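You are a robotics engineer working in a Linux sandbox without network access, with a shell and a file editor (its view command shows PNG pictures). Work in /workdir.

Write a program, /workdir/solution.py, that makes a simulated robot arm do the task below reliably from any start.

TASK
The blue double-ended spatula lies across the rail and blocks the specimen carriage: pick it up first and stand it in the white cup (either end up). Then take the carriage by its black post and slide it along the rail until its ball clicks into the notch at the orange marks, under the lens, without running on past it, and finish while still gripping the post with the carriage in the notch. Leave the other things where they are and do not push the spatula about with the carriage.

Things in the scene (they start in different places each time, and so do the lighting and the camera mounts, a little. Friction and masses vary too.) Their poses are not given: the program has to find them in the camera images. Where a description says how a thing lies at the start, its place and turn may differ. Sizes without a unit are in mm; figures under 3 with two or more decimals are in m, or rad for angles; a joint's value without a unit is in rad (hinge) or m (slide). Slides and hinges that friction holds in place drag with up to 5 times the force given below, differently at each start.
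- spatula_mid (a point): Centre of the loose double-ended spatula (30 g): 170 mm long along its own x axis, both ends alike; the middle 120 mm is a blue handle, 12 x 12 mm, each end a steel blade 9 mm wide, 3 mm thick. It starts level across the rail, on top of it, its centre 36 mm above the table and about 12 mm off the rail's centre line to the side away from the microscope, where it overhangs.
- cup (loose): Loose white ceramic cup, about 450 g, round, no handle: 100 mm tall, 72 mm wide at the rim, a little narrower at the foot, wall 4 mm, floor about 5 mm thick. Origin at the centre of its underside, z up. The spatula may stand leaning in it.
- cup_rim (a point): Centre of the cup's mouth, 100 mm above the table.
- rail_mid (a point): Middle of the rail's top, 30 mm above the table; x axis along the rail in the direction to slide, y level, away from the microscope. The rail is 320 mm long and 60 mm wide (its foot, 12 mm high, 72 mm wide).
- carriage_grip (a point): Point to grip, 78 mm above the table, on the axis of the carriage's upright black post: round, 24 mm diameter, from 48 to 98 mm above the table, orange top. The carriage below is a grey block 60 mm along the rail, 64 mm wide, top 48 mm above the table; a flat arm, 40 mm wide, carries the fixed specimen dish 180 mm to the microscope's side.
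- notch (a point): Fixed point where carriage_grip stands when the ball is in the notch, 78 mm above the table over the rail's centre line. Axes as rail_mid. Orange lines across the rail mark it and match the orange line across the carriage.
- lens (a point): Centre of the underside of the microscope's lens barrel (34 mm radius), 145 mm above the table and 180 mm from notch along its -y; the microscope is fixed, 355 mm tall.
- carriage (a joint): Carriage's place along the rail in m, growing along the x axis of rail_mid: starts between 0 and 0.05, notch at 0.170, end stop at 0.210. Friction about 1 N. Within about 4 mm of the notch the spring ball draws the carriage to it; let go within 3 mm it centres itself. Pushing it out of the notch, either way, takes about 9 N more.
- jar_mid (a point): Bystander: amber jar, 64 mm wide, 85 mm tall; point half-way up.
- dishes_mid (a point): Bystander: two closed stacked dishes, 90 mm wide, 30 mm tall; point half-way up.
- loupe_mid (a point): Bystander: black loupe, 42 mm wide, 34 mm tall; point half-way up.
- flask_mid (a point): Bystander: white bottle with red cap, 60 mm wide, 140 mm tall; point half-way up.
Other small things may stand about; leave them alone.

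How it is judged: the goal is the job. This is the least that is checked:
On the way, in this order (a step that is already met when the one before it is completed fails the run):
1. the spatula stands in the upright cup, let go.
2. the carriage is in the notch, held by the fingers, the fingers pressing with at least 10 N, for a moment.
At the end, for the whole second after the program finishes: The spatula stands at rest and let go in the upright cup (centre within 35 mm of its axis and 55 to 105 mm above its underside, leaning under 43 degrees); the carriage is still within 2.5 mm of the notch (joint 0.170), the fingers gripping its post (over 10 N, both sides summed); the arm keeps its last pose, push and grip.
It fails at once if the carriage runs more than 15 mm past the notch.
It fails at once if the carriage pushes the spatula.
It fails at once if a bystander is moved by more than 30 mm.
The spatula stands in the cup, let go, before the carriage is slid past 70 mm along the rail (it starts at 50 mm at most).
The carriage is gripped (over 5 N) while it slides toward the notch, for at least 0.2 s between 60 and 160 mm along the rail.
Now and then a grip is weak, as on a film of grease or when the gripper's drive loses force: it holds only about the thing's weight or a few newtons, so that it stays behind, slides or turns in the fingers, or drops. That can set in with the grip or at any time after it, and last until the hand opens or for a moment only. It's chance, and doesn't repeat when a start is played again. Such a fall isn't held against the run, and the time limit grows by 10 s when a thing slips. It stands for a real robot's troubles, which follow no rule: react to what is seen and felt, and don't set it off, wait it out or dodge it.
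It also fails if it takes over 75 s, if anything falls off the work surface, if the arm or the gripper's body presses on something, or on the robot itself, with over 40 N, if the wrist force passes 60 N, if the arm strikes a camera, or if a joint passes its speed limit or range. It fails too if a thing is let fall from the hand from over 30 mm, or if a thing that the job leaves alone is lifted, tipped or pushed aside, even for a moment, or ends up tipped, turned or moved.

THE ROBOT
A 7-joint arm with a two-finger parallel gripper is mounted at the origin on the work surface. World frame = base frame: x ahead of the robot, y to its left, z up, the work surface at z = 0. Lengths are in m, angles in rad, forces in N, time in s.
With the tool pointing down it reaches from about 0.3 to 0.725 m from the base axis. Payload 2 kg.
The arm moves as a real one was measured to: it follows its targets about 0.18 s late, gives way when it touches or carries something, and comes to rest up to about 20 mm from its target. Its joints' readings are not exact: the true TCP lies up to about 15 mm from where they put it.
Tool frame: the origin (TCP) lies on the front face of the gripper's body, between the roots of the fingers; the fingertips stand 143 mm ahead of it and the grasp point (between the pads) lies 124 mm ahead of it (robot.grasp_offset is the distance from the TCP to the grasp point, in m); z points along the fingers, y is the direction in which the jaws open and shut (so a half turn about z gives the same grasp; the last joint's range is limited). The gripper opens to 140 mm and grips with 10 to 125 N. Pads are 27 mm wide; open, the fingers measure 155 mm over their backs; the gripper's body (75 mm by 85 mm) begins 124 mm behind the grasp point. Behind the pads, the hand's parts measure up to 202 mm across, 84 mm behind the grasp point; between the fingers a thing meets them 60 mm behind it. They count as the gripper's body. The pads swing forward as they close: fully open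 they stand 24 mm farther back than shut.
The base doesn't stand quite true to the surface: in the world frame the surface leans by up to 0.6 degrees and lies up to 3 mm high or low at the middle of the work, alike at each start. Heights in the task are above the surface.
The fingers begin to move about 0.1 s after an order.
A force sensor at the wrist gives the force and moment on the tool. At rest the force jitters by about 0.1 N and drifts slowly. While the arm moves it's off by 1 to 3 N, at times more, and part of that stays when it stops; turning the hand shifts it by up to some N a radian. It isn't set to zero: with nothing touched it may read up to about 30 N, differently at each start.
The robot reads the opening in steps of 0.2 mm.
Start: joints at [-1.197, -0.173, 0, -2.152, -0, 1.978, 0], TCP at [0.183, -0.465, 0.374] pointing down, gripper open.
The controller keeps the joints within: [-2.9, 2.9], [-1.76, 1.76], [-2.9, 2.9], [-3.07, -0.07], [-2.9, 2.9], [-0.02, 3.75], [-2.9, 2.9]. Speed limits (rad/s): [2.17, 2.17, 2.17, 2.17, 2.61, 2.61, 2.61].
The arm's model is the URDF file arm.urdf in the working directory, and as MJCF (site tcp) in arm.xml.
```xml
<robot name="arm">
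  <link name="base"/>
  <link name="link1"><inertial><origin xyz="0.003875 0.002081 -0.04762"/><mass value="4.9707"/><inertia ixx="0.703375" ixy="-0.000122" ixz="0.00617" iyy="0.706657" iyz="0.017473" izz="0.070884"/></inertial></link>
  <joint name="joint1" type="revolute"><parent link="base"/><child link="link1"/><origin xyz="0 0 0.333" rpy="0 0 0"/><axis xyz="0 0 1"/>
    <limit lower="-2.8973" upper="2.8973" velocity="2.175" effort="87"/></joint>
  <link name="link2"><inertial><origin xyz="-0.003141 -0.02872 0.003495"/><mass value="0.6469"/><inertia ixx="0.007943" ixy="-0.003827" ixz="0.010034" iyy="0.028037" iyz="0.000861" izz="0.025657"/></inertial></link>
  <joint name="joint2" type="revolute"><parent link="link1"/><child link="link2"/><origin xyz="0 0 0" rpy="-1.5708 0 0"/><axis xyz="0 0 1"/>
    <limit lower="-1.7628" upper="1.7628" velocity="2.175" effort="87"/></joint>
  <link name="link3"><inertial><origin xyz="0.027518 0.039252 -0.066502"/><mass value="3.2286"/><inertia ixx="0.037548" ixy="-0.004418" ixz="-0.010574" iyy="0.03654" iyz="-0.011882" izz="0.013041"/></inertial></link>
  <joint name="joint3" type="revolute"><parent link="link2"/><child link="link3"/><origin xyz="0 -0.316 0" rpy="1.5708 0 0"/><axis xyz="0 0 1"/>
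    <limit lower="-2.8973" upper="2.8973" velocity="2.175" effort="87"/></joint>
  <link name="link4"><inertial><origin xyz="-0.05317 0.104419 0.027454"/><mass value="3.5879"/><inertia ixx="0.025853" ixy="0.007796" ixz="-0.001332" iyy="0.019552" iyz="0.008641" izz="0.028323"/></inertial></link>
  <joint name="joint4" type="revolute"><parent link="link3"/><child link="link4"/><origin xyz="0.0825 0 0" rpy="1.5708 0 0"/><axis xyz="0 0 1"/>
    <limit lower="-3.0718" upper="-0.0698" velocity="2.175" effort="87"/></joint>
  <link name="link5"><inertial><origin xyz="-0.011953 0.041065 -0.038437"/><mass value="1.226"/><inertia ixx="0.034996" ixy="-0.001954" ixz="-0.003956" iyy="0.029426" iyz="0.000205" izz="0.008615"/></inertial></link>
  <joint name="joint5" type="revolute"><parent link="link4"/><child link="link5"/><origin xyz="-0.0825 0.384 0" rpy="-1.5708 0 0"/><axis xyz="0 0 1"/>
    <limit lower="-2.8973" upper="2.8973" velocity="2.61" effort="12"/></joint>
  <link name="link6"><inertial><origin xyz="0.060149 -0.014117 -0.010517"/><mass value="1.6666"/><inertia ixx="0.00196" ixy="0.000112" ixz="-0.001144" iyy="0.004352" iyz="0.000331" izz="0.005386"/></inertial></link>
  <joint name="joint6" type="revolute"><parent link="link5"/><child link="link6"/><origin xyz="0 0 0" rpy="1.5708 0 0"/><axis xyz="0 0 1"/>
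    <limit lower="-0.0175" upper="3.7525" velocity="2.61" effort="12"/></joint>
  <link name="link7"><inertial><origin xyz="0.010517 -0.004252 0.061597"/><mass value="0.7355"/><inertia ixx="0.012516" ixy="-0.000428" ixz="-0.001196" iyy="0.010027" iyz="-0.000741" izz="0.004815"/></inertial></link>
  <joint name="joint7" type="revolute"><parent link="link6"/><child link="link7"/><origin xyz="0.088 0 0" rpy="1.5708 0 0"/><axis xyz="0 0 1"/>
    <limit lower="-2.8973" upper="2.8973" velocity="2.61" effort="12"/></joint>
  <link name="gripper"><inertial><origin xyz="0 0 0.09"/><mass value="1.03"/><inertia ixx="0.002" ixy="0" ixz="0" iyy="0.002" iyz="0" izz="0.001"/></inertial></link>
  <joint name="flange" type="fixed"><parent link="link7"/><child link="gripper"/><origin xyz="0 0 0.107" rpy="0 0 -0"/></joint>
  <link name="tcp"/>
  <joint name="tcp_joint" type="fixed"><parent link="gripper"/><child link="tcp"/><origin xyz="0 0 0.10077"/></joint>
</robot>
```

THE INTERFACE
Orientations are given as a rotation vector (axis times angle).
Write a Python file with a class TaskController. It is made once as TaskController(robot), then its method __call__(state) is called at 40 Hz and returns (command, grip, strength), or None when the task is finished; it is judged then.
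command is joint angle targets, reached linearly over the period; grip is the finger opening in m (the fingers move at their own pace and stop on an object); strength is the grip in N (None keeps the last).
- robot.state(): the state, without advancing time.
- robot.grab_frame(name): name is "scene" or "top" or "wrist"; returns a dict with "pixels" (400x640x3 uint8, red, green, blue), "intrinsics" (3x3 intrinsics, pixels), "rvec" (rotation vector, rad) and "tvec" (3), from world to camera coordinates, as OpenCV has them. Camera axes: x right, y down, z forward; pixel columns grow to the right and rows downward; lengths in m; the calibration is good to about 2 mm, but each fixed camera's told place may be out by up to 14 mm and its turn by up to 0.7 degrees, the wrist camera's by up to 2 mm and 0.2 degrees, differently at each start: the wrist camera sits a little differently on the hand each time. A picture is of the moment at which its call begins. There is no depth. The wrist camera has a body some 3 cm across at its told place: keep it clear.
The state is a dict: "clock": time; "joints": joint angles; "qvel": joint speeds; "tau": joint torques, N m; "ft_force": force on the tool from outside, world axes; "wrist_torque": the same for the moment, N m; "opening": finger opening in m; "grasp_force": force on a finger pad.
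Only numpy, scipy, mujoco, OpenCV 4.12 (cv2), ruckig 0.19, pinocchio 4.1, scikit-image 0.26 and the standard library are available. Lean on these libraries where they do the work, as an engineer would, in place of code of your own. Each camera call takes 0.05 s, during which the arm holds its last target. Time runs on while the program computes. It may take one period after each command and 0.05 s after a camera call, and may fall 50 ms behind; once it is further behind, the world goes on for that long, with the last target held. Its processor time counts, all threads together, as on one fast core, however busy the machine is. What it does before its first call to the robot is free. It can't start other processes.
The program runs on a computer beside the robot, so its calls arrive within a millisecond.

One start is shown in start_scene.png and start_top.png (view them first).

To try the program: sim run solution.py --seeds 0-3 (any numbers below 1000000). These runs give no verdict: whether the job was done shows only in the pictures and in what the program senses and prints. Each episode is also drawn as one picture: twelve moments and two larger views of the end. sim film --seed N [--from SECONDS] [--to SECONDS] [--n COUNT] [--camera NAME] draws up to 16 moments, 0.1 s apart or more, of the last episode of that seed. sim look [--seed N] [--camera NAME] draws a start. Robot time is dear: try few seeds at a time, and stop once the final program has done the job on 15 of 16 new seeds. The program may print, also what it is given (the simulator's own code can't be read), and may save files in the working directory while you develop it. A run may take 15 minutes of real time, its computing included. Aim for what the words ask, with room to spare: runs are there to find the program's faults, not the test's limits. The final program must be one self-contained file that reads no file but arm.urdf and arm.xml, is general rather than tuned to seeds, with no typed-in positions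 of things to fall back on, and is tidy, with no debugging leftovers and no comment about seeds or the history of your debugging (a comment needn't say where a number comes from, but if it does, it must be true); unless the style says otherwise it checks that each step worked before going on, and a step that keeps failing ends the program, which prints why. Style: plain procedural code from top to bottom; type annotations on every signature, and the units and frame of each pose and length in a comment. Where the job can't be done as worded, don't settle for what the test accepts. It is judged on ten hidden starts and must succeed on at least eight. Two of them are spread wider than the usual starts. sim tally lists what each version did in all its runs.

View /workdir/start_scene.png

View /workdir/start_top.png

```bash
cd /workdir; ls -la; cat arm.xml; sim --help; nproc; python -V
```

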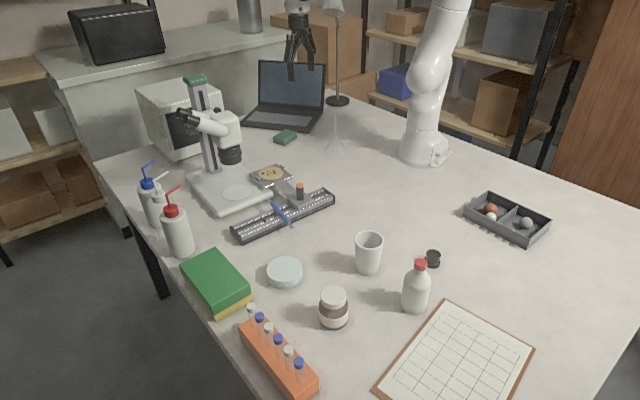

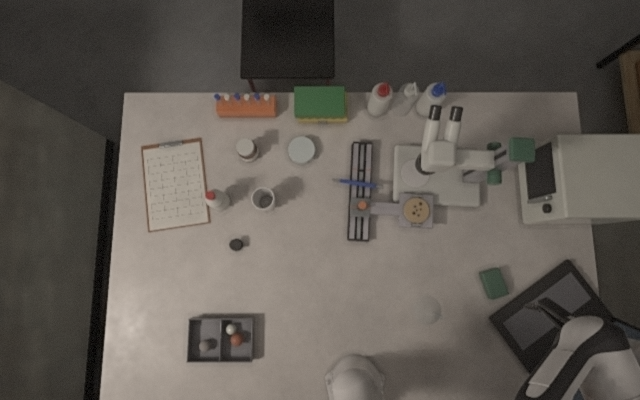

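```text
total 668
drwxr-xr-x  3 agent agent   4096 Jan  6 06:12 .
drwxr-xr-x 23 root  root    4096 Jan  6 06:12 ..
-rw-r--r--  1 agent agent   3564 Jan  1  1970 arm.urdf
-rw-r--r--  1 agent agent   2534 Jan  1  1970 arm.xml
drwxr-xr-x  2 agent agent   4096 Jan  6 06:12 pics
-rw-r--r--  1 agent agent 346734 Jan  1  1970 start_scene.png
-rw-r--r--  1 agent agent 313568 Jan  1  1970 start_top.png
<mujoco model="arm">
  <compiler angle="radian" eulerseq="XYZ"/>
  <worldbody>
    <body name="link1" pos="0 0 0.333" euler="0 0 0">
      <joint name="joint1" axis="0 0 1" range="-2.8973 2.8973" armature="0.14"/>
      <inertial pos="0.003875 0.002081 -0.04762" mass="4.9707" fullinertia="0.703375 0.706657 0.070884 -0.000122 0.00617 0.017473"/>
      <body name="link2" pos="0 0 0" euler="-1.5708 0 0">
        <joint name="joint2" axis="0 0 1" range="-1.7628 1.7628" armature="0.252"/>
        <inertial pos="-0.003141 -0.02872 0.003495" mass="0.6469" fullinertia="0.007943 0.028037 0.025657 -0.003827 0.010034 0.000861"/>
        <body name="link3" pos="0 -0.316 0" euler="1.5708 0 0">
          <joint name="joint3" axis="0 0 1" range="-2.8973 2.8973" armature="0.127"/>
          <inertial pos="0.027518 0.039252 -0.066502" mass="3.2286" fullinertia="0.037548 0.03654 0.013041 -0.004418 -0.010574 -0.011882"/>
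          <body name="link4" pos="0.0825 0 0" euler="1.5708 0 0">
            <joint name="joint4" axis="0 0 1" range="-3.0718 -0.0698" armature="0.0602"/>
            <inertial pos="-0.05317 0.104419 0.027454" mass="3.5879" fullinertia="0.025853 0.019552 0.028323 0.007796 -0.001332 0.008641"/>
            <body name="link5" pos="-0.0825 0.384 0" euler="-1.5708 0 0">
              <joint name="joint5" axis="0 0 1" range="-2.8973 2.8973" armature="0.0346"/>
              <inertial pos="-0.011953 0.041065 -0.038437" mass="1.226" fullinertia="0.034996 0.029426 0.008615 -0.001954 -0.003956 0.000205"/>
              <body name="link6" pos="0 0 0" euler="1.5708 0 0">
                <joint name="joint6" axis="0 0 1" range="-0.0175 3.7525" armature="0.0386"/>
                <inertial pos="0.060149 -0.014117 -0.010517" mass="1.6666" fullinertia="0.00196 0.004352 0.005386 0.000112 -0.001144 0.000331"/>
                <body name="link7" pos="0.088 0 0" euler="1.5708 0 0">
                  <joint name="joint7" axis="0 0 1" range="-2.8973 2.8973" armature="0.025"/>
                  <inertial pos="0.010517 -0.004252 0.061597" mass="0.7355" fullinertia="0.012516 0.010027 0.004815 -0.000428 -0.001196 -0.000741"/>
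                  <body name="gripper" pos="0 0 0.107" euler="0 0 -0">
                    <inertial pos="0 0 0.090" mass="1.03" diaginertia="0.002 0.002 0.001"/>
                    <site name="tcp" pos="0 0 0.10077"/>
                  </body>
                </body>
              </body>
            </body>
          </body>
        </body>
      </body>
    </body>
  </worldbody>
</mujoco>usage: sim [-h] {run,look,film,tally} ...

positional arguments:
  {run,look,film,tally}

options:
  -h, --help            show this help message and exit
4
Python 3.13.15
```

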